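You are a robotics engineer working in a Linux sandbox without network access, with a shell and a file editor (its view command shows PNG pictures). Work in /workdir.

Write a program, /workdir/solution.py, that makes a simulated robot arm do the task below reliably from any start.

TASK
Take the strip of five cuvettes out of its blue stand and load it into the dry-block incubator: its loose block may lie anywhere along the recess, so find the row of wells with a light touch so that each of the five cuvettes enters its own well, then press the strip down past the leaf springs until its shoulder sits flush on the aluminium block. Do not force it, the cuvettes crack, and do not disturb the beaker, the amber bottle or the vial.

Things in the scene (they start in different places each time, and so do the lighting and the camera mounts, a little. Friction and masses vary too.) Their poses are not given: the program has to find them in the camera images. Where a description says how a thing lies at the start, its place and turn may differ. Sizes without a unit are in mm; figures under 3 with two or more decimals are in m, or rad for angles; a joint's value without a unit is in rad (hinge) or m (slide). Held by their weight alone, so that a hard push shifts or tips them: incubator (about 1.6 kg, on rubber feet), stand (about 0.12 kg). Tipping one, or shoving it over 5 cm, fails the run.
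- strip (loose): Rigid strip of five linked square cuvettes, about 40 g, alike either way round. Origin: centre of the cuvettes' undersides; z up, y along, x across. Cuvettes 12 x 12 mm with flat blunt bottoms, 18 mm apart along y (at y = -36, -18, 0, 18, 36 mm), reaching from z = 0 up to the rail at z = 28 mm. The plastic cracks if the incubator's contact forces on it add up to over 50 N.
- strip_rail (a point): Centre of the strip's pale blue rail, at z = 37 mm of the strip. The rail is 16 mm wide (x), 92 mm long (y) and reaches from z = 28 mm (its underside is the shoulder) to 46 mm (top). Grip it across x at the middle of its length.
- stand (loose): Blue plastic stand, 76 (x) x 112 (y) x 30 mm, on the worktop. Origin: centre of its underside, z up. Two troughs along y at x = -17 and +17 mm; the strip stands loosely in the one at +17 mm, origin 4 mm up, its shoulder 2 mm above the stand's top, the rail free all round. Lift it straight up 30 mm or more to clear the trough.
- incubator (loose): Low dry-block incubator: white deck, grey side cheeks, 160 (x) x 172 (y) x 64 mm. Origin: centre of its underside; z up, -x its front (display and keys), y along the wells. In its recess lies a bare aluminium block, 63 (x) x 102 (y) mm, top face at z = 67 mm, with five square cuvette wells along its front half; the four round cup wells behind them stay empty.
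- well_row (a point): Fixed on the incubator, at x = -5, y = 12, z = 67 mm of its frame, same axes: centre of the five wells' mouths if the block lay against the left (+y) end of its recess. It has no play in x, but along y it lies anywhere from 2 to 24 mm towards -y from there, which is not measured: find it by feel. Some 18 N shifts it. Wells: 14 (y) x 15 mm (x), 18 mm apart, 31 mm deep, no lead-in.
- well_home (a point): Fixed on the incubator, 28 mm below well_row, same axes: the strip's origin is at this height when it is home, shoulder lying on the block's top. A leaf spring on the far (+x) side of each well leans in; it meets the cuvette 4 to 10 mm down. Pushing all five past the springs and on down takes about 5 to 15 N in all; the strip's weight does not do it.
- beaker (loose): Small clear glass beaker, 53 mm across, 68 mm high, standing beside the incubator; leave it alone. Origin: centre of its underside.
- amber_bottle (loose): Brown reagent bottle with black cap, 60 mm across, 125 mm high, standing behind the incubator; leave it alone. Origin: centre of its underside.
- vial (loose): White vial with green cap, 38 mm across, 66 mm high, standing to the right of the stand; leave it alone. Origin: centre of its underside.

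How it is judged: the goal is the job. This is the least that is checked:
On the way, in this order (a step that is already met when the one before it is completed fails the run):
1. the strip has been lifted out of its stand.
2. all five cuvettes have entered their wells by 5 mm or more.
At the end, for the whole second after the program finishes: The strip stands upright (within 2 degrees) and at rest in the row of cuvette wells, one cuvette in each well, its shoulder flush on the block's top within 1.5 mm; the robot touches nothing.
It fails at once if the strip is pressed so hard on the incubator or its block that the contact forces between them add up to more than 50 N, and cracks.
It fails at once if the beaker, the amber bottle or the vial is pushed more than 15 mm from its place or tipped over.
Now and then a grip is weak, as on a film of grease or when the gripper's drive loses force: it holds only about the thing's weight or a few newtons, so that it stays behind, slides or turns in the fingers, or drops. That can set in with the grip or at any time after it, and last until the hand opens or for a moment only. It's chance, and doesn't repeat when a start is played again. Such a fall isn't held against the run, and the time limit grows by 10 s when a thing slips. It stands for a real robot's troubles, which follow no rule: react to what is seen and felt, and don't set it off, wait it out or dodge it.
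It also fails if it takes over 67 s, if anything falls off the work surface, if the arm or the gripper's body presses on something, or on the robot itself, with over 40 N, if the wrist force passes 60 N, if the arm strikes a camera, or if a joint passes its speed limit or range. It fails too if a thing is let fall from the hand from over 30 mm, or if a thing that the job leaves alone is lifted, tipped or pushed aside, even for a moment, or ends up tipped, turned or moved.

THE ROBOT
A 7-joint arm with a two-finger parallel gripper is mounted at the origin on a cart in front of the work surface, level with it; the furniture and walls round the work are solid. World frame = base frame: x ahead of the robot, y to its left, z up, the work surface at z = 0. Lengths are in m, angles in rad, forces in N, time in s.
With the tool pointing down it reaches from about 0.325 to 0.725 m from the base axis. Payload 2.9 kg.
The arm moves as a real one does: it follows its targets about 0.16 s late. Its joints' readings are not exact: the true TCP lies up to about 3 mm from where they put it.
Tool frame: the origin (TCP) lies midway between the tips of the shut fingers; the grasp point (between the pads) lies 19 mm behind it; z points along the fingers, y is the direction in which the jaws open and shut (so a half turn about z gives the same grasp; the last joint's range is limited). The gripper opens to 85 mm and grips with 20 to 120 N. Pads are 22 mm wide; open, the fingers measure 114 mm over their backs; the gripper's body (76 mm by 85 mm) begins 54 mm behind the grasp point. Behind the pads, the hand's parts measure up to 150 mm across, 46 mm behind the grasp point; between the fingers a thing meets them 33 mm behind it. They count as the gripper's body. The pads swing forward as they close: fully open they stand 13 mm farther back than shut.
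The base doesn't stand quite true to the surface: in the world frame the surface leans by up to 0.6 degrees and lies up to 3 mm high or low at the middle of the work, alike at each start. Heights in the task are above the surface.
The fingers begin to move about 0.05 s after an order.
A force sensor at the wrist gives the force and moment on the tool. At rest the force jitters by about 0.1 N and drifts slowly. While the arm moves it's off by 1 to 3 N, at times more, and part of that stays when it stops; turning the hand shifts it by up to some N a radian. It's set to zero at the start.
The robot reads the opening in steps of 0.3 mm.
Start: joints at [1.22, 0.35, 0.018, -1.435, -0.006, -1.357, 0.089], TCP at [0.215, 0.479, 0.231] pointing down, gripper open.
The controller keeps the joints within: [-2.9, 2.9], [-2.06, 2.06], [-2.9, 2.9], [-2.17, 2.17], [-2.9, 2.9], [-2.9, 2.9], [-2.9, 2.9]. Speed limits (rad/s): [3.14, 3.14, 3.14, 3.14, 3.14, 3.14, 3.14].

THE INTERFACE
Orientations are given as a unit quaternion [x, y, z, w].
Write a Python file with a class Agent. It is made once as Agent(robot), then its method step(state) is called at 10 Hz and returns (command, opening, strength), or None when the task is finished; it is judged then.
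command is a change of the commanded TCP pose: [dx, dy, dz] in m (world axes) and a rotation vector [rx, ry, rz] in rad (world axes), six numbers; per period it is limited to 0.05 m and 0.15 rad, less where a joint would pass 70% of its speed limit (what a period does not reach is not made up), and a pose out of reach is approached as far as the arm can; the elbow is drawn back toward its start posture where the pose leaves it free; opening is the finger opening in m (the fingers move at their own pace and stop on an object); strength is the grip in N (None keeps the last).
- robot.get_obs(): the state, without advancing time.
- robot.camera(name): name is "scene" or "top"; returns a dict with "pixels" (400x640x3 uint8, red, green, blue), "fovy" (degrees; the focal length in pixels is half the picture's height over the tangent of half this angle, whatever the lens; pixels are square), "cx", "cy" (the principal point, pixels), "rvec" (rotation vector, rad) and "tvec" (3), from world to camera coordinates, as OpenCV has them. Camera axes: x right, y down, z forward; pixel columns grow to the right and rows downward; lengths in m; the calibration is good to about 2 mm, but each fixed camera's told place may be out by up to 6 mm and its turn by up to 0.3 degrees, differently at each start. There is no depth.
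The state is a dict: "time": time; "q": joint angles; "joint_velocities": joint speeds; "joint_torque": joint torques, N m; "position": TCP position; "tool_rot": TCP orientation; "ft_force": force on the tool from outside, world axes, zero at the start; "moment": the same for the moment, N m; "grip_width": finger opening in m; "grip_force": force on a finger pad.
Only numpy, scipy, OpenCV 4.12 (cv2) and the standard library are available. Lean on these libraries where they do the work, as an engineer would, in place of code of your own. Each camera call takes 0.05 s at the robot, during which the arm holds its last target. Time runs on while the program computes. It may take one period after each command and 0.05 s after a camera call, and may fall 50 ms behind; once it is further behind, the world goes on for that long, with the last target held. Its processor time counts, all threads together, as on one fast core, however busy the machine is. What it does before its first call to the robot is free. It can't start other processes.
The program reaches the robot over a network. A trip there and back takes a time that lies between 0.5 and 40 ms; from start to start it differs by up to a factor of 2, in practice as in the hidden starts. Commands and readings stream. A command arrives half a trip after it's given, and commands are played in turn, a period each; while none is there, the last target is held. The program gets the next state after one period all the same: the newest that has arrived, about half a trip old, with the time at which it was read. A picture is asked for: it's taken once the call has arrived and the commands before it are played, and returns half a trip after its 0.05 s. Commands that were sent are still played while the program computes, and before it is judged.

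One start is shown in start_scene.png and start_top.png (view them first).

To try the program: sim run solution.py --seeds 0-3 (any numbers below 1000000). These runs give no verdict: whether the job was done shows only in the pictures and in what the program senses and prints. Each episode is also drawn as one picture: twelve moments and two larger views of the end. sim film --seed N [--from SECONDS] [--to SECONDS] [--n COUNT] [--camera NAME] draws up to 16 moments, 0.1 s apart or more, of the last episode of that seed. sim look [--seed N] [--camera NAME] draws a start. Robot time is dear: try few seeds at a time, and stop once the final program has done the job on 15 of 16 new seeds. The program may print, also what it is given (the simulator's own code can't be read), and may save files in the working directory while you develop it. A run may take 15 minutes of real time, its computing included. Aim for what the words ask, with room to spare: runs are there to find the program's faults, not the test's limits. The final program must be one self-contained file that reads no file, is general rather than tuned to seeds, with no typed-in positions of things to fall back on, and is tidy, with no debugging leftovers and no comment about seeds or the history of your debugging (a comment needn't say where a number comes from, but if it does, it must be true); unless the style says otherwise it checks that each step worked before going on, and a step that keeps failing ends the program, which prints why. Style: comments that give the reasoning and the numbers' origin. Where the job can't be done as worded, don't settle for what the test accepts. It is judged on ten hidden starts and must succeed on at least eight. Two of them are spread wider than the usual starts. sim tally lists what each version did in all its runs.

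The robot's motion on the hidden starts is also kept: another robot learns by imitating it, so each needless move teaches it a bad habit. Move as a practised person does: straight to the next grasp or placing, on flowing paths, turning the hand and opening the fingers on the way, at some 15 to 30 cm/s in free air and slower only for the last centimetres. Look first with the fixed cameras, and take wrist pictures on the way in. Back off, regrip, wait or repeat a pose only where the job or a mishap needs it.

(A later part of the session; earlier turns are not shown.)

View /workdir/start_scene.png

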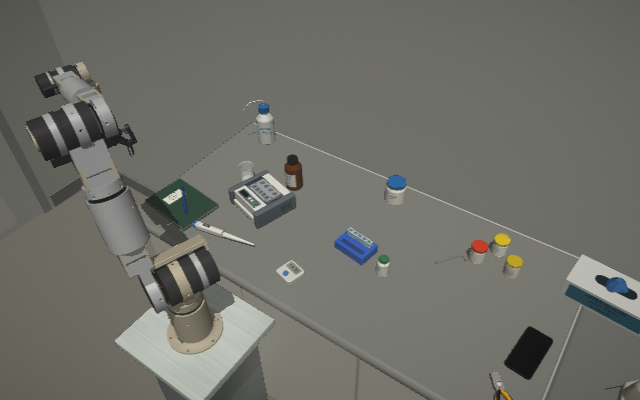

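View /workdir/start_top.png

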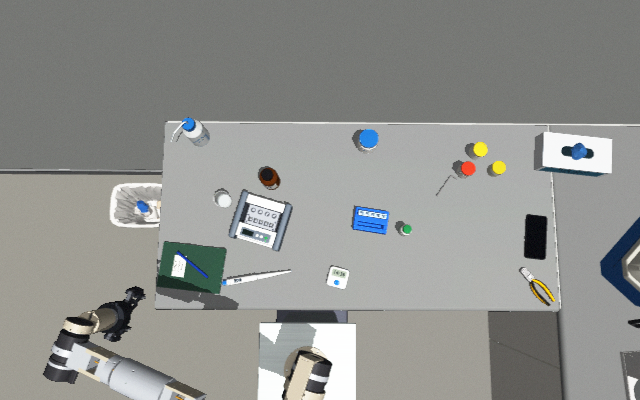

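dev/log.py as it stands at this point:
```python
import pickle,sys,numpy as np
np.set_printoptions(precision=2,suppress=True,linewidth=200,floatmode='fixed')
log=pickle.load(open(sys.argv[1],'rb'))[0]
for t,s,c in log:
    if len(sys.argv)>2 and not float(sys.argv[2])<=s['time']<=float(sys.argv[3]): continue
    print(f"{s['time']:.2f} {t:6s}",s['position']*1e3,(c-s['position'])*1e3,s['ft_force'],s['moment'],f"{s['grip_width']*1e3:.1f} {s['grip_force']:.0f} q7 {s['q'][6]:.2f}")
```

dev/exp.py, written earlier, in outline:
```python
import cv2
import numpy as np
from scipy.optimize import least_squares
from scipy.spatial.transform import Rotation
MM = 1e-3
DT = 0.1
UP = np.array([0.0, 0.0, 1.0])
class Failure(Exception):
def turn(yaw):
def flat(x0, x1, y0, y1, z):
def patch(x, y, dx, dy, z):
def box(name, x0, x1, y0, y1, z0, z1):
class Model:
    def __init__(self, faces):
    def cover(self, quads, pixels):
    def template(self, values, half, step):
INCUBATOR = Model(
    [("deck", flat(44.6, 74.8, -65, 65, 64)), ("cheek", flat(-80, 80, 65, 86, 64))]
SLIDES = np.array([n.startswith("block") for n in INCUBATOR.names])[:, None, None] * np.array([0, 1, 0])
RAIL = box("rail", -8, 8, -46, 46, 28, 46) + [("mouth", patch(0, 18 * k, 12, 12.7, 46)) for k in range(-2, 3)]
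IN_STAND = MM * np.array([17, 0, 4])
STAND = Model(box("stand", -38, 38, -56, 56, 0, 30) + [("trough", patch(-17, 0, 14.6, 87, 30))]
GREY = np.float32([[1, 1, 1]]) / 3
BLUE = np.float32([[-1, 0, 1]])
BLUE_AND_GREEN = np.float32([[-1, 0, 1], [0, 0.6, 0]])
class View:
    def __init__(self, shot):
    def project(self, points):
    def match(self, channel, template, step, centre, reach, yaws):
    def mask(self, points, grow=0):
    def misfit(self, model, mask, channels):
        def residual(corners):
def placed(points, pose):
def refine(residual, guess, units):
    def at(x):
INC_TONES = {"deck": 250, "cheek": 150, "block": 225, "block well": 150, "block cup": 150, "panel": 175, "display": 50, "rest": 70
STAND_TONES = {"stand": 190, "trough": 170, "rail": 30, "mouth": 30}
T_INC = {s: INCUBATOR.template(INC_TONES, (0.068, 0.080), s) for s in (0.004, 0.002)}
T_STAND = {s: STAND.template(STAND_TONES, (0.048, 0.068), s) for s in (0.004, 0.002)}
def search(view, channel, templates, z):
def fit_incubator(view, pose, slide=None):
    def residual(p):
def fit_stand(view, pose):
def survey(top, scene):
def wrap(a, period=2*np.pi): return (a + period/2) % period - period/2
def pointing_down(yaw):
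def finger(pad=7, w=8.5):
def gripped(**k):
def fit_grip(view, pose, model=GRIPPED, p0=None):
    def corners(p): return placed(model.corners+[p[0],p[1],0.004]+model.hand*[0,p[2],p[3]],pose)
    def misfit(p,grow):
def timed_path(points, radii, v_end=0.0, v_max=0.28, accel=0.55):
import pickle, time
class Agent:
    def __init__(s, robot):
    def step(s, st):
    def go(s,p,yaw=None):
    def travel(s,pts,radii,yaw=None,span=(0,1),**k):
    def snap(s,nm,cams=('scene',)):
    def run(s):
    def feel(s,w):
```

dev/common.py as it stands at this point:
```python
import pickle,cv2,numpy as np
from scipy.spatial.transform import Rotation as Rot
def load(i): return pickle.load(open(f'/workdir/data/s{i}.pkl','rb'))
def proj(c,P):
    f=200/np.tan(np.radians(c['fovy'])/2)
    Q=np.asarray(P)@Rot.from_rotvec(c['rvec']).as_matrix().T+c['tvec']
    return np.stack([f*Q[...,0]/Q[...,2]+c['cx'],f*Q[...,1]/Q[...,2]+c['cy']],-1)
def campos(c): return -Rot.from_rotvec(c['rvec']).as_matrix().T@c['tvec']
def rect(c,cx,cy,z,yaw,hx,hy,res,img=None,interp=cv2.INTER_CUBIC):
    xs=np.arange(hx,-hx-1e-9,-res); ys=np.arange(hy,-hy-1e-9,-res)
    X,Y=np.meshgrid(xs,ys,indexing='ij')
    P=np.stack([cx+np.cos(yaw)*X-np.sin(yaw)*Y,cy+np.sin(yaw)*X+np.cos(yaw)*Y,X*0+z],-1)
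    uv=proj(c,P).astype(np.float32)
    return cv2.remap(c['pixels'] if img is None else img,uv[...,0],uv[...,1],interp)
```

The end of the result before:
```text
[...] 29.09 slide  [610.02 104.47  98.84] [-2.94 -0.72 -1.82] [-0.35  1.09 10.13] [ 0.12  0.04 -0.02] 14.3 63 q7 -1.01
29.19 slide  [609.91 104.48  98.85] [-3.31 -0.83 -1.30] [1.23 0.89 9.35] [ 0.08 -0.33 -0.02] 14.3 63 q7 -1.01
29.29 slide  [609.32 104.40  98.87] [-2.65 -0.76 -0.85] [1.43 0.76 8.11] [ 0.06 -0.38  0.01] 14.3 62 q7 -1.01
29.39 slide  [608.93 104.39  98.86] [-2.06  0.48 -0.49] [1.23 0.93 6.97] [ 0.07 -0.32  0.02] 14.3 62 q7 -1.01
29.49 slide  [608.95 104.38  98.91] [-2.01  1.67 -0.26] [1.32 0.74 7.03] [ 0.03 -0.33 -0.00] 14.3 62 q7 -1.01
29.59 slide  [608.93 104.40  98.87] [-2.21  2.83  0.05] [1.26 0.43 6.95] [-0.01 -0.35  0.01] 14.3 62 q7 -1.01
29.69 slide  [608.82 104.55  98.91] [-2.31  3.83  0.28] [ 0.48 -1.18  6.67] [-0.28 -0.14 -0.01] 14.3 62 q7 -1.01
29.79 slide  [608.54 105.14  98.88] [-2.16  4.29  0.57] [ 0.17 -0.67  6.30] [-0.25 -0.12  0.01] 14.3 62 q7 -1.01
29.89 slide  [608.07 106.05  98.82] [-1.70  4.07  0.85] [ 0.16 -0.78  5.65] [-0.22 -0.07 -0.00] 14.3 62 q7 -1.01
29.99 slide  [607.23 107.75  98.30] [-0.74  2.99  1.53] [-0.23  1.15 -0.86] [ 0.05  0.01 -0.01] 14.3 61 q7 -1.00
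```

```bash
cd /workdir; cat > dev/jl.py <<'E'
import pickle,sys,numpy as np
np.set_printoptions(precision=2,suppress=True,linewidth=220,floatmode='fixed')
log=pickle.load(open(sys.argv[1],'rb'))[0];q0=None
for t,s,c in log:
    if not float(sys.argv[2])<=s['time']<=float(sys.argv[3]): continue
    if q0 is None: q0=s['q'];t0=s['joint_torque'];print(q0,t0)
    print(f"{s['time']:.1f}",' '.join(f'{x:5.1f}' for x in (c-s['position'])*1e3),f"|{s['ft_force'][2]:5.1f}|",' '.join(f'{x:6.1f}' for x in (s['q']-q0)*1e3),'|',' '.join(f'{x:5.1f}' for x in s['joint_torque']-t0*[0,1,1,1,1,1,0]))
E
python3 dev/jl.py data/a0.pkl 7.1 12;python3 dev/jl.py data/a0.pkl 17 19.2; python3 dev/log.py data/a1.pkl 7 14
```

```text
[ 0.24  0.65  0.01 -1.27 -0.01 -1.22 -1.03] [  1.64 -22.98   0.66   9.53  -2.13   0.92   0.07]
7.1   0.6   1.8 -13.5 | -0.2|    0.0    0.0    0.0    0.0    0.0    0.0    0.0 |   1.6   0.0   0.0   0.0   0.0   0.0   0.1
7.2  -2.0  -0.1  -9.0 | -0.5|    0.8    7.7    2.2   -2.1   -2.0   14.4    4.9 |   1.3  -0.0   0.3  -2.5   0.1  -0.0   0.1
7.3  -1.6  -0.3  -5.3 | -0.6|    0.0   12.1    4.4   -7.5   -3.6   21.9    6.9 |  -1.1  -0.3   0.3  -2.2   0.1   0.0   0.1
7.4  -1.0  -0.3  -3.6 | -0.4|   -1.0   14.0    6.5  -11.3   -5.0   25.9    7.9 |  -2.1   0.1   0.4  -2.3   0.1   0.0   0.1
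7.6  -1.1  -0.2  -2.1 | -0.5|   -3.2   15.4    9.4  -15.6   -6.8   29.9    8.7 |  -2.1   0.2   0.4  -2.5   0.1  -0.0   0.1
7.7  -0.2   0.5  -2.1 | -0.4|   -4.5   15.5   10.7  -18.4   -7.7   32.0    9.1 |  -2.1   0.4   0.4  -2.4   0.1   0.0   0.1
7.8   0.0   1.2  -2.3 | -0.3|   -6.1   15.7   12.4  -20.0   -8.9   34.0    9.9 |  -2.1   0.7   0.4  -2.7   0.1   0.0   0.1
7.9  -0.2   1.8  -2.0 | -0.2|   -7.9   17.0   14.3  -21.1  -10.1   35.8   10.8 |  -2.1   0.2   0.4  -2.5   0.1  -0.0   0.1
8.0  -0.4   2.6  -1.6 | -0.4|   -9.9   17.9   16.1  -22.3  -11.3   37.7   11.9 |  -1.7   0.1   0.5  -2.5   0.1   0.0   0.1
8.1  -0.6   3.4  -1.4 | -0.2|  -11.3   18.4   17.5  -23.6  -12.8   39.4   13.1 |  -0.3   0.1   1.0  -2.5   0.2   0.0   0.1
8.2  -0.4   2.4  -1.3 | -0.2|  -10.6   18.6   19.6  -24.8  -13.4   40.9   14.3 |   0.9   0.2   0.3  -2.5   0.0   0.0   0.1
8.3  -0.2   1.0  -1.3 | -0.3|  -10.8   18.9   21.1  -26.0  -14.6   42.3   15.3 |   0.9   0.2   0.5  -2.5   0.1  -0.0   0.1
8.4  -0.0   0.5  -1.3 | -0.0|  -11.1   19.2   22.4  -27.1  -15.6   43.7   15.5 |  -0.2   0.2   0.6  -2.5   0.1  -0.0   0.1
8.5   0.1  -0.3  -1.5 |  0.8|  -11.0   19.4   23.8  -27.9  -16.8   44.6   15.6 |  -1.3   0.9   0.6  -2.9   0.2   0.0   0.1
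8.6   0.2  -0.7  -2.0 |  3.4|  -11.1   19.2   24.9  -28.4  -18.3   44.9   15.7 |  -2.0   2.1   0.9  -3.6   0.5   0.1   0.1
8.7  -0.1   0.4  -2.0 |  6.3|  -12.0   19.0   26.2  -28.8  -19.0   45.1   16.1 |  -1.9   3.2   0.9  -4.5   0.5   0.1   0.1
8.8  -0.3   1.6  -1.7 |  7.9|  -12.3   18.9   27.3  -29.1  -20.5   45.1   17.3 |  -1.4   2.7   1.3  -4.8   0.7   0.3   0.1
8.9  -0.5   2.7  -1.4 |  8.9|  -12.4   18.8   28.3  -29.2  -22.2   45.0   18.9 |  -0.2   1.6   1.6  -4.8   0.9   0.3   0.1
9.0  -0.7   3.2  -0.9 |  9.1|  -12.4   18.8   29.4  -29.3  -23.9   45.0   20.7 |   0.8   0.3   1.7  -4.8   1.0   0.1   0.1
9.1  -0.8   2.9  -0.5 |  8.7|  -12.4   18.8   30.7  -29.4  -25.8   45.0   22.5 |   0.7  -1.3   1.8  -4.7   1.0  -0.2   0.1
9.2  -1.0   2.4  -0.1 |  8.4|  -12.4   18.9   31.9  -29.3  -27.2   45.1   23.7 |  -0.2  -3.1   1.8  -4.8   1.0  -0.5   0.1
9.3  -1.1   2.0   0.3 |  8.3|  -12.4   18.9   32.9  -29.4  -28.4   45.1   24.6 |  -1.2  -4.9   1.7  -4.9   1.0  -0.8   0.1
9.4  -1.2   1.6   0.7 |  8.6|  -12.6   18.9   34.0  -29.3  -29.4   45.1   25.3 |  -1.4  -6.8   1.6  -5.0   1.0  -1.1   0.1
9.5  -1.3   1.4   1.1 |  9.3|  -13.3   18.8   35.0  -29.4  -29.9   44.9   25.5 |  -1.3  -8.5   1.7  -5.2   0.9  -1.4   0.1
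9.6  -1.1   0.2   1.6 |  9.6|  -14.0   18.8   36.0  -29.3  -30.2   44.8   25.6 |  -1.6 -10.1   1.6  -5.1   0.8  -1.5   0.1
9.7  -1.0  -0.9   2.1 | 10.5|  -15.4   18.7   37.1  -29.2  -29.5   44.5   25.0 |  -1.8 -11.6   1.4  -4.9   0.8  -1.7  -0.0
9.8  -0.8  -2.1   2.6 | 11.9|  -17.2   18.6   38.2  -29.0  -27.8   44.3   23.7 |  -2.0 -13.2   1.1  -4.6   0.8  -1.9  -0.1
9.9  -0.6  -3.2   3.3 | 12.6|  -18.1   18.6   39.1  -29.0  -27.8   44.1   23.5 |  -2.3 -14.9   1.0  -4.1   0.6  -1.9  -0.1
10.0  -0.4  -4.4   4.1 | 11.0|  -18.9   18.4   40.0  -29.1  -27.7   44.1   22.4 |  -2.3 -15.4   0.9  -3.5   0.4  -1.9  -0.1
10.1  -0.2  -5.3   4.6 |  9.5|  -19.7   18.2   40.8  -29.2  -27.7   44.1   20.8 |  -2.3 -16.5   0.8  -2.7   0.2  -1.9  -0.1
10.2   0.0  -5.9   5.1 |  7.8|  -20.3   18.1   41.7  -29.2  -28.4   43.7   19.2 |  -2.3 -17.6   0.7  -1.8   0.4  -2.2  -0.1
10.3   0.3  -6.0   5.4 |  6.6|  -20.7   18.0   42.5  -29.3  -29.1   43.0   18.0 |  -2.3 -18.2   0.7  -1.1   0.4  -2.4  -0.1
10.4   0.6  -5.9   5.6 |  5.8|  -21.3   17.9   43.3  -29.3  -29.3   42.0   17.4 |  -2.3 -18.7   0.7  -0.5   0.4  -2.4  -0.1
10.5   1.0  -5.8   5.8 |  5.6|  -21.9   17.9   44.1  -29.3  -29.7   41.2   17.4 |  -2.3 -18.9   0.6   0.2   0.3  -2.3  -0.1
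10.6   1.3  -5.8   6.0 |  5.9|  -22.3   17.9   44.9  -29.3  -30.2   40.5   17.4 |  -2.3 -18.9   0.6   0.9   0.3  -2.4  -0.1
10.7   1.5  -5.8   6.1 |  6.0|  -22.9   17.8   45.8  -29.4  -30.7   39.9   17.4 |  -2.3 -18.8   0.6   1.5   0.3  -2.4  -0.0
10.8   1.7  -5.7   6.4 |  5.8|  -23.4   17.8   46.5  -29.3  -31.2   39.3   17.4 |  -2.3 -18.8   0.7   2.1   0.4  -2.4   0.0
10.9   1.9  -5.7   6.5 |  5.9|  -23.8   17.7   47.2  -29.3  -31.6   38.7   17.4 |  -2.3 -19.0   0.7   2.6   0.3  -2.4   0.0
11.0   2.1  -5.7   6.7 |  5.4|  -24.2   17.7   47.9  -29.3  -32.0   38.2   17.5 |  -2.3 -19.1   0.6   3.0   0.3  -2.4   0.1
11.1   2.3  -5.6   6.8 |  5.3|  -24.6   17.7   48.5  -29.4  -32.4   37.7   17.5 |  -2.3 -19.2   0.7   3.5   0.3  -2.4   0.1
11.2   2.5  -5.6   7.0 |  5.1|  -25.0   17.6   49.1  -29.4  -32.8   37.2   17.7 |  -2.3 -19.3   0.6   3.8   0.3  -2.3   0.1
11.3   2.6  -5.5   7.1 |  4.6|  -25.5   17.6   49.8  -29.4  -33.2   36.6   17.9 |  -2.4 -20.1   0.6   4.9   0.3  -2.4   0.1
11.4   3.9  -4.7   6.9 | -0.4|  -27.1   16.8   50.5  -29.9  -32.9   32.7   18.1 |  -2.7 -23.8   0.4   7.4   0.1  -1.9   0.1
11.5   3.6  -2.6   4.6 | -1.0|  -30.7   15.0   50.7  -27.4  -33.0   30.7   18.4 |  -2.1 -23.2   0.7   7.1  -0.2  -1.9   0.1
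11.6   1.0   1.0   2.2 | -0.1|  -34.8   13.5   51.4  -24.3  -34.2   29.8   18.8 |  -2.1 -23.2   0.7   6.9   0.1  -1.9   0.1
11.7  -1.1   4.7   0.8 | -0.1|  -39.0   12.1   51.9  -23.7  -34.5   29.8   20.3 |  -0.1 -23.6   0.7   6.3   0.1  -1.7   0.1
11.8  -2.3   7.8  -0.6 | -0.5|  -42.0   10.3   51.7  -23.8  -35.2   29.7   22.6 |   5.8 -23.3   0.9   3.0   0.4  -1.0   0.1
11.9  -2.4   5.0  -1.9 | -0.7|  -37.8    8.7   52.1  -23.7  -35.1   29.7   24.5 |   2.1 -23.1   1.2  -0.9   0.3  -0.1   0.1
12.0  -2.2   2.5  -2.6 | -0.3|  -34.2    7.7   52.5  -24.5  -35.1   31.5   25.7 |   2.1 -22.5   0.6  -2.8   0.3  -0.1   0.1
[ 0.21  0.66  0.07 -1.31 -0.05 -1.17 -1.00] [  3.16 -43.18  -3.38   5.49   1.08   0.89   0.04]
17.1  -2.1  -0.4  -0.4 |  4.5|    0.0    0.0    0.0    0.0    0.0    0.0    0.0 |   3.2   0.0   0.0   0.0   0.0   0.0   0.0
17.2  -2.3  -1.1  -0.4 |  4.0|    0.6   -2.0   -0.3   -3.4    0.9    2.0   -0.0 |   2.5   0.1  -0.1  -0.2  -0.2  -0.2  -0.1
17.3  -1.7  -1.6  -0.4 |  3.9|    1.3   -4.3   -0.7   -7.2    1.7    2.9   -0.4 |   2.2   0.3  -0.5  -0.2  -0.3  -0.2  -0.1
17.4  -0.9  -1.6  -0.3 |  4.0|    1.5   -6.0   -1.3  -10.4    2.2    3.6   -1.1 |   2.0   0.4  -0.6  -0.2  -0.3  -0.2  -0.1
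17.5  -0.4  -1.2  -0.3 |  3.8|    1.6   -7.2   -1.8  -12.4    2.3    4.1   -1.7 |   1.4   0.5  -0.6  -0.2  -0.4  -0.2  -0.1
17.6   0.3  -0.9  -0.3 |  3.7|    1.8   -7.8   -2.1  -13.3    2.4    4.3   -1.9 |   0.9   0.5  -0.6  -0.2  -0.4  -0.2  -0.1
17.7   0.8  -2.0  -0.3 |  3.7|    1.9   -7.7   -2.2  -13.4    2.4    4.3   -1.9 |  -0.5   1.8  -0.6   0.7  -0.5  -0.4  -0.1
17.8   1.0  -3.1  -0.3 |  3.7|    1.9   -7.7   -2.2  -13.4    2.4    4.3   -2.0 |  -2.3   3.2  -0.6   1.9  -0.5  -0.7  -0.1
17.9   1.2  -4.3  -0.2 |  3.8|    1.9   -7.7   -2.2  -13.4    2.3    4.3   -2.0 |  -2.3   4.2  -0.8   2.9  -0.6  -0.9  -0.1
18.0   1.4  -5.3  -0.2 |  3.8|    1.9   -7.7   -2.1  -13.4    2.4    4.3   -2.0 |  -2.3   5.3  -1.0   3.9  -0.6  -1.2  -0.1
18.1   1.7  -5.9  -0.2 |  4.0|    1.9   -7.7   -2.2  -13.4    2.4    4.2   -3.3 |  -2.3   6.6  -1.2   5.1  -0.6  -1.4  -0.1
18.2   1.6  -4.7  -0.1 |  4.2|   -1.3   -7.7   -2.1  -13.4    2.5    4.2   -6.4 |  -2.6   8.2  -1.4   6.5  -0.7  -1.7  -0.1
18.3   1.2  -2.9   0.0 |  1.6|   -4.9   -7.7   -2.6  -13.6    2.6    4.2   -8.7 |  -2.4   9.6  -0.8   8.0  -0.8  -2.0  -0.1
18.4   1.1  -0.4  -0.1 |  0.6|   -8.8   -7.6   -2.7  -13.6    3.2    3.1   -9.9 |  -2.1  10.3  -0.7   9.3  -1.1  -1.8  -0.1
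18.5   1.3   1.0  -0.2 |  0.1|   -8.3   -7.5   -2.7  -13.7    3.2    3.2  -11.2 |  -2.5  12.0  -0.6  10.7  -1.3  -1.9  -0.1
18.6   1.3   0.8  -0.4 | -0.3|   -8.3   -7.4   -2.7  -13.7    3.3    3.1  -11.2 |  -1.0  14.5  -0.2  11.6  -1.5  -1.9   0.0
18.7   1.1   0.9  -1.3 | -0.3|   -8.5   -7.4   -2.8  -12.2    3.1    1.8  -11.0 |  -0.7  17.0   0.0  11.1  -1.8  -1.6   0.1
18.8   0.5   1.6  -1.8 | -0.2|   -9.4   -7.4   -2.9  -11.6    3.1    1.8  -10.5 |  -0.0  19.5   0.3  11.1  -2.0  -1.1   0.1
18.9   0.1   2.6  -2.1 | -0.3|  -10.5   -7.4   -2.9  -11.6    3.1    1.8  -10.1 |   1.7  21.6   0.5  10.5  -2.2  -0.4   0.1
19.0  -0.1   3.8  -2.1 |  2.1|  -11.7   -6.8   -2.9  -11.6    3.1    1.9   -9.6 |   2.3  20.6   0.6   9.4  -2.4   0.1   0.1
19.1  -0.1   3.4  -2.2 |  3.8|  -12.1   -6.7   -2.9  -11.4    2.9    2.1   -9.0 |   2.3  22.7   0.8   8.3  -2.5   0.2   0.1
19.2  -0.4   2.4  -2.1 |  6.5|  -12.1   -6.5   -3.0  -11.2    2.9    2.8   -8.9 |   2.3  23.8   0.9   7.4  -2.6   0.6   0.0
7.04 carry  [500.32 111.18 120.91] [ -2.21   1.81 -12.47] [ 0.23  0.63 -0.56] [0.02 0.02 0.00] 14.3 62 q7 -1.52
7.14 near   [499.27 113.95 116.53] [-1.17 -0.97 -9.09] [ 0.03  1.01 -0.21] [ 0.03 -0.01  0.00] 14.3 62 q7 -1.52
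7.24 near   [498.74 113.48 112.38] [-0.63 -0.50 -5.94] [ 0.05  0.03 -0.77] [ 0.01  0.00 -0.01] 14.3 62 q7 -1.52
7.34 near   [498.69 112.65 109.66] [-0.58  0.34 -4.23] [-0.15  0.29 -0.27] [ 0.00 -0.01 -0.00] 14.3 62 q7 -1.52
7.52 feel   [498.74 111.47 106.89] [-1.04  1.75 -2.45] [-0.13  0.34 -0.14] [ 0.02 -0.00  0.01] 14.3 62 q7 -1.52
7.62 feel   [498.46 111.36 105.76] [-0.80  2.68 -2.32] [-0.14  0.39 -0.52] [ 0.01 -0.00 -0.00] 14.3 62 q7 -1.52
7.72 feel   [498.34 111.22 104.64] [-0.49  2.90 -2.21] [ 0.29  0.31 -0.08] [ 0.01 -0.00 -0.01] 14.3 62 q7 -1.52
7.82 feel   [498.41 111.19 103.59] [-0.47  3.03 -2.15] [0.11 0.32 0.20] [ 0.01 -0.00 -0.02] 14.3 62 q7 -1.52
7.92 feel   [498.35 111.61 102.53] [-0.46  2.63 -1.70] [-0.04 -0.06 -0.13] [-0.01  0.00  0.00] 14.3 62 q7 -1.52
8.02 feel   [498.13 112.97 101.69] [-0.19  0.98 -1.45] [0.33 0.37 0.04] [-0.00 -0.00 -0.00] 14.3 62 q7 -1.52
8.12 feel   [497.99 113.48 101.02] [ 0.10 -0.48 -1.38] [ 0.25  0.33 -0.01] [ 0.01 -0.00  0.00] 14.3 62 q7 -1.52
8.22 feel   [497.97 113.34 100.37] [ 0.21 -0.70 -1.33] [ 0.35  0.50 -0.39] [0.01 0.01 0.01] 14.3 62 q7 -1.52
8.32 feel   [498.06 112.95  99.79] [ 0.14 -0.21 -1.35] [ 0.02  0.11 -0.19] [-0.01  0.01 -0.01] 14.3 62 q7 -1.52
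8.42 feel   [498.06 112.81  99.18] [ 0.07  0.20 -1.34] [ 0.21  0.30 -0.02] [ 0.01 -0.03 -0.00] 14.3 62 q7 -1.52
8.52 feel   [498.01 112.91  98.58] [ 0.12  0.20 -1.34] [ 0.00  0.30 -0.10] [0.00 0.03 0.00] 14.3 62 q7 -1.52
8.62 feel   [498.00 113.07  97.98] [ 0.17 -0.04 -1.35] [ 0.00  0.40 -0.31] [ 0.02 -0.03  0.00] 14.3 62 q7 -1.52
8.72 feel   [498.02 113.07  97.40] [ 0.16 -0.14 -1.36] [ 0.12  0.35 -0.29] [0.01 0.01 0.01] 14.3 62 q7 -1.52
8.82 feel   [498.02 112.98  96.77] [ 0.14 -0.06 -1.34] [-0.06  0.13 -0.15] [ 0.01 -0.01 -0.01] 14.3 62 q7 -1.52
8.92 press  [498.04 112.88  96.10] [ 0.13  0.03 -2.87] [-0.13  0.48 -0.14] [-0.01 -0.01 -0.01] 14.3 62 q7 -1.53
9.02 press  [498.08 112.91  94.76] [ 0.10  0.02 -3.73] [-0.03  0.11 -0.49] [0.00 0.03 0.01] 14.3 62 q7 -1.53
9.12 press  [497.89 112.83  92.82] [ 0.29  0.08 -3.98] [ 0.11  0.18 -0.07] [-0.01  0.03  0.00] 14.3 62 q7 -1.52
9.22 press  [497.14 112.49  90.67] [ 1.06  0.42 -4.03] [-1.32 -0.10  1.34] [-0.11  0.35 -0.04] 14.3 62 q7 -1.52
9.32 press  [497.07 112.39  88.82] [ 1.04  0.48 -4.38] [-3.02  0.03  4.00] [-0.15  0.70 -0.10] 14.3 62 q7 -1.52
9.42 press  [497.13 112.43  86.61] [ 0.75  0.43 -4.35] [-3.73 -0.22  4.51] [-0.18  0.84 -0.11] 14.3 62 q7 -1.53
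9.52 press  [497.07 112.58  84.17] [ 0.53  0.23 -4.03] [-2.54 -0.32  1.01] [-0.17  0.64 -0.15] 14.3 62 q7 -1.53
9.62 press  [497.08 112.42  81.78] [ 0.32  0.35 -3.84] [-2.75 -0.34  1.75] [-0.17  0.65 -0.14] 14.3 62 q7 -1.53
9.72 press  [497.09 112.46  79.66] [ 0.10  0.25 -3.92] [-2.45 -0.52  1.75] [-0.18  0.66 -0.14] 14.3 62 q7 -1.53
9.82 press  [497.08 112.49  77.57] [-0.07  0.16 -4.02] [-2.45 -0.61  1.86] [-0.20  0.62 -0.13] 14.3 62 q7 -1.53
9.92 press  [497.08 112.56  75.46] [-0.25  0.01 -4.11] [-2.56 -0.43  1.39] [-0.15  0.61 -0.15] 14.3 62 q7 -1.53
10.02 press  [497.06 112.62  73.39] [-0.43 -0.10 -2.90] [-1.98 -0.20  1.23] [-0.15  0.54 -0.18] 14.3 62 q7 -1.53
10.12 press  [497.05 112.68  72.22] [-0.56 -0.20 -2.59] [-2.55 -0.25  5.56] [-0.13  0.68 -0.18] 14.3 63 q7 -1.53
10.22 press  [497.08 112.63  72.12] [-0.78 -0.19 -2.92] [-4.13 -0.12 12.36] [-0.12  1.06 -0.20] 14.3 63 q7 -1.53
10.39 open   [497.33 112.70  71.68] [-1.03 -0.26 -1.48] [-1.10 -0.18  2.90] [-0.09  0.37 -0.01] 16.6 1 q7 -1.53
10.49 open   [498.23 113.33  70.37] [-1.94 -0.89 -0.17] [0.37 0.33 0.41] [ 0.00 -0.00  0.00] 31.2 0 q7 -1.53
10.59 open   [498.13 113.45  70.33] [-1.83 -1.01  2.08] [0.26 0.46 0.14] [ 0.00  0.01 -0.01] 40.1 0 q7 -1.53
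10.69 open   [496.58 112.66  70.34] [-0.28 -0.22  8.64] [0.38 0.07 0.07] [-0.00 -0.01 -0.00] 40.1 0 q7 -1.53
10.79 open   [493.23 111.55  70.87] [ 3.07  0.88 19.03] [-0.12  0.61 -1.01] [ 0.00  0.01 -0.01] 40.1 0 q7 -1.53
10.89 open   [492.65 111.27  78.95] [ 3.65  1.17 26.25] [ 0.27  0.47 -0.75] [-0.01 -0.02 -0.01] 40.1 0 q7 -1.53
10.99 open   [494.36 111.85  92.62] [ 1.94  0.59 27.88] [ 0.54 -0.05  0.20] [ 0.00 -0.01 -0.01] 40.1 0 q7 -1.53
11.09 open   [495.07 112.10 107.31] [ 1.23  0.34 24.12] [-0.35 -0.19  0.43] [ 0.01 -0.01 -0.01] 40.1 0 q7 -1.53
11.19 open   [495.30 112.23 120.22] [ 1.00  0.21 17.77] [-0.11  0.51  0.73] [ 0.00 -0.02 -0.02] 40.1 0 q7 -1.53
11.29 open   [495.71 112.36 130.25] [0.59 0.08 9.95] [0.19 0.41 0.45] [-0.01 -0.01  0.00] 40.1 0 q7 -1.53
11.39 open   [495.85 112.42 136.13] [0.44 0.02 4.07] [0.60 0.22 0.07] [ 0.00 -0.01 -0.00] 40.1 0 q7 -1.53
```

```bash
cd /workdir; cat > dev/t3.py <<'E'
from exp import *
import sys,glob
np.set_printoptions(precision=1,suppress=True,linewidth=200,floatmode='fixed')
HELD=Model([("finger",c) for n,c in box("",8,15,-8.5,8.5,35,72)]+[("cuv",c) for k in range(2,-3,-1) for n,c in box("",-6,6,18*k-6,18*k+6,0,28)[:4]]+[("railside" if 'side' in n else n,c) for n,c in RAIL]+[("finger",c) for n,c in box("",-15,-8,-8.5,8.5,35,72)])
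FING=np.array([n=='finger' for n in HELD.names])[:,None,None]
def fit_held(view,start,pose,z,dy,lum=0.0,bg=True):
    wb=np.median(start.rgb[start.mask(placed(flat(-200,200,-200,200,0),pose))],0)
    ch=np.float32([[-wb[1]/wb[0],1,0],[lum,0,0]])*3
    def corners(p): return placed(HELD.corners+[p[0],p[1],z]+FING*[0,p[2],0],pose)
    p=np.array([0,0,dy])
    for _ in range(2):
        o=[p[0],p[1],z]
        mask=view.mask(placed(np.array([c for n,c in RAIL+box('',-6,6,-42,42,14,28)])+o,pose),2)&~view.mask(placed(np.array([c for n,c in box('',-45,45,dy*1e3-18,dy*1e3+18,70,110)])+o,pose))
        r,c=np.nonzero(mask);px=np.float32([c,r]);seen=view.rgb[r,c]@ch.T;back=start.rgb[r,c]@ch[0]
        def res(p,full=False):
            A=HELD.cover(view.project(corners(p)),px)
            if bg: A=np.vstack([A,A[-1]*back/20])
            t=np.linalg.solve(A@A.T+1e-3*np.eye(len(A)),A@seen)
            return A.T@t if full else (A.T@t-seen).ravel()
        p=refine(res,p,np.full(3,MM))
    im=np.zeros((400,640,2));im[r,c,0]=seen[:,0];im[r,c,1]=res(p,True)[:,0];u=px.mean(1).astype(int)
    im=im[u[1]-16:u[1]+16,u[0]-20:u[0]+20]
    return p,np.hstack([im[...,0],im[...,1]])
if __name__=='__main__':
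  ims=[]
  for f in sys.argv[1:]:
    log,pics,info=pickle.load(open(f,'rb'))
    it,isc,st,ss,_=info['survey'];Ws=placed(np.array([-.005,isc[3],.067]),isc);R=turn(it[2])
    start=View(pics['start'][0]['scene']);v=View(pics['hover'][0]['scene'])
    k=[i for i,l in enumerate(log) if l[1]['time']==pics['hover'][1]['time']][0]
    tcp=.6*log[k][1]['position']+.4*log[k+1][1]['position'];home=info['home']
    z=.067+tcp[2]-home[2]-.028
    truth=(tcp-home)@R
    out=[]
    for lum in (0,.1,.25):
        p,im=fit_held(v,start,np.r_[Ws[:2],it[2]],z,info['grip'][2],lum); out+=[(p[:2]-truth[:2])*1e3,p[2:]*1e3]
        if lum==0: ims.append(im)
    print(f,'prior',((home-info['w'])@R)[:2]*1e3,*out,np.degrees(it[2]).round())
  cv2.imwrite('/tmp/a.png',cv2.resize(np.vstack(ims)*2.5+30,None,fx=8,fy=8,interpolation=0).clip(0,255).astype(np.uint8))
E
python3 dev/t3.py data/a?.pkl
```

View /tmp/a.png

```text
data/a0.pkl prior [-4.2 -1.7] [-0.2  2.0] [-3.7] [-0.6  1.7] [-2.5] [-1.2  1.9] [-1.8] -17.0
data/a1.pkl prior [-1.1 -0.1] [-1.1 -0.7] [3.3] [-0.9 -0.6] [3.3] [-0.5 -0.4] [3.1] 15.0
data/a2.pkl prior [-4.0 -1.4] [-0.0  0.1] [3.4] [-0.3 -0.2] [4.7] [-0.5 -0.6] [5.6] -14.0
data/a3.pkl prior [-1.3 -0.6] [-0.8  0.9] [-5.9] [-0.8  0.9] [-5.2] [-0.9  0.9] [-3.9] 3.0
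```

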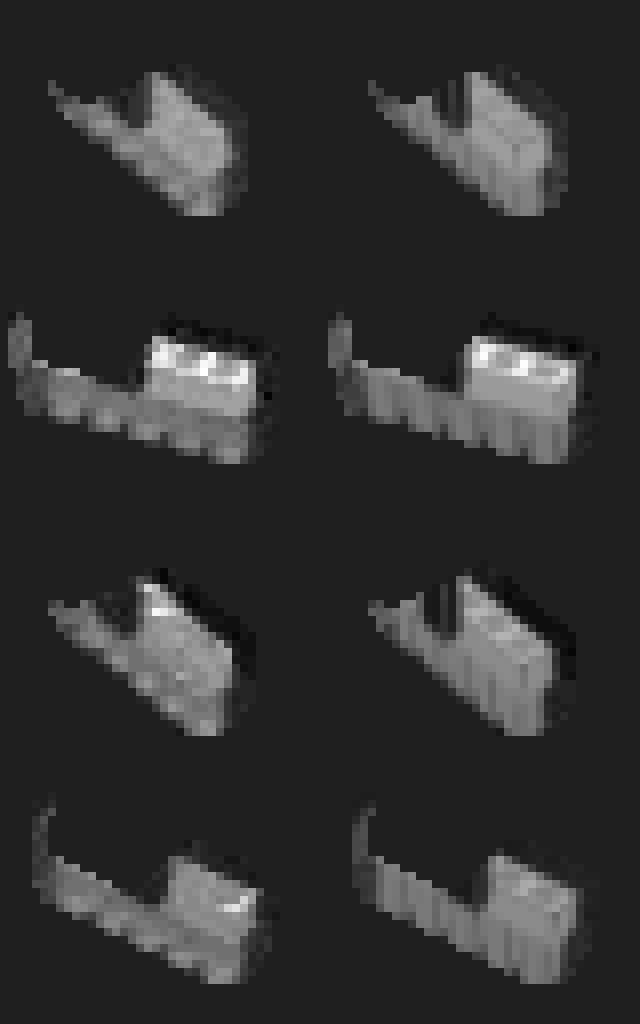

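```bash
cd /workdir; cat > dev/t4.py <<'E'
import pickle,glob,numpy as np
from scipy.spatial.transform import Rotation as Rot
A=[];b=[]
for f in glob.glob('data/a?.pkl'):
    log,pics,info=pickle.load(open(f,'rb'))
    g=pics['grasp'][1]['position'];print(f,(info['home']-g)*1e3-[0,0,35])
    for t,s,c in log:
        q=s['q']
        if abs(q[2])<.08:
            a=[q[1],q[1]-q[3],q[1]-q[3]-q[5]]
            A.append([*np.sin(a),0]);b.append(np.hypot(*s['position'][:2]));A.append([*np.cos(a),1]);b.append(s['position'][2])
x,r,_,sv=np.linalg.lstsq(np.array(A),np.array(b),rcond=None);print(x,np.sqrt(r/len(b)),sv)
E
python3 dev/t4.py; python3 - <<'E'
import sys;sys.path.insert(0,'/workdir/dev')
from common import *
for i in (0,1,2,6,11):
    im=load(i)['top']['pixels'].astype(int);m=(im[...,0]>1.7*im[...,1])&(im[...,0]>2.5*im[...,2])&(im[...,0]>45)
    n,l,s,c=cv2.connectedComponentsWithStats(m.astype(np.uint8));print([(c[k].round().tolist(),int(s[k,4]),np.median(im[l==k],0).tolist()) for k in range(1,n) if s[k,4]>8])
E
```

```text
data/a2.pkl [ 77.97965889 187.1824012   -0.93389319]
data/a3.pkl [-17.51843681 191.00450695  -0.47923924]
data/a1.pkl [-121.58935484  222.9235914    -0.31988505]
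data/a0.pkl [ 10.30613201 334.00501989  -1.28083651]
[0.43030421 0.38603266 0.1965679  0.10575464] [0.00188658] [43.76315482 27.79982307  1.98813023  0.05878713]
[([473.0, 154.0], 162, [249.0, 73.0, 40.0]), ([274.0, 164.0], 132, [79.0, 37.0, 13.0])]
[([290.0, 140.0], 138, [85.0, 41.0, 15.0]), ([481.0, 166.0], 163, [245.0, 72.0, 44.0])]
[([297.0, 141.0], 113, [85.0, 40.0, 13.0]), ([473.0, 156.0], 157, [250.0, 76.0, 45.0])]
[([474.0, 162.0], 153, [239.0, 80.0, 59.0])]
[([250.0, 144.0], 123, [63.0, 31.0, 12.0]), ([479.0, 170.0], 161, [246.0, 71.0, 43.0])]
```

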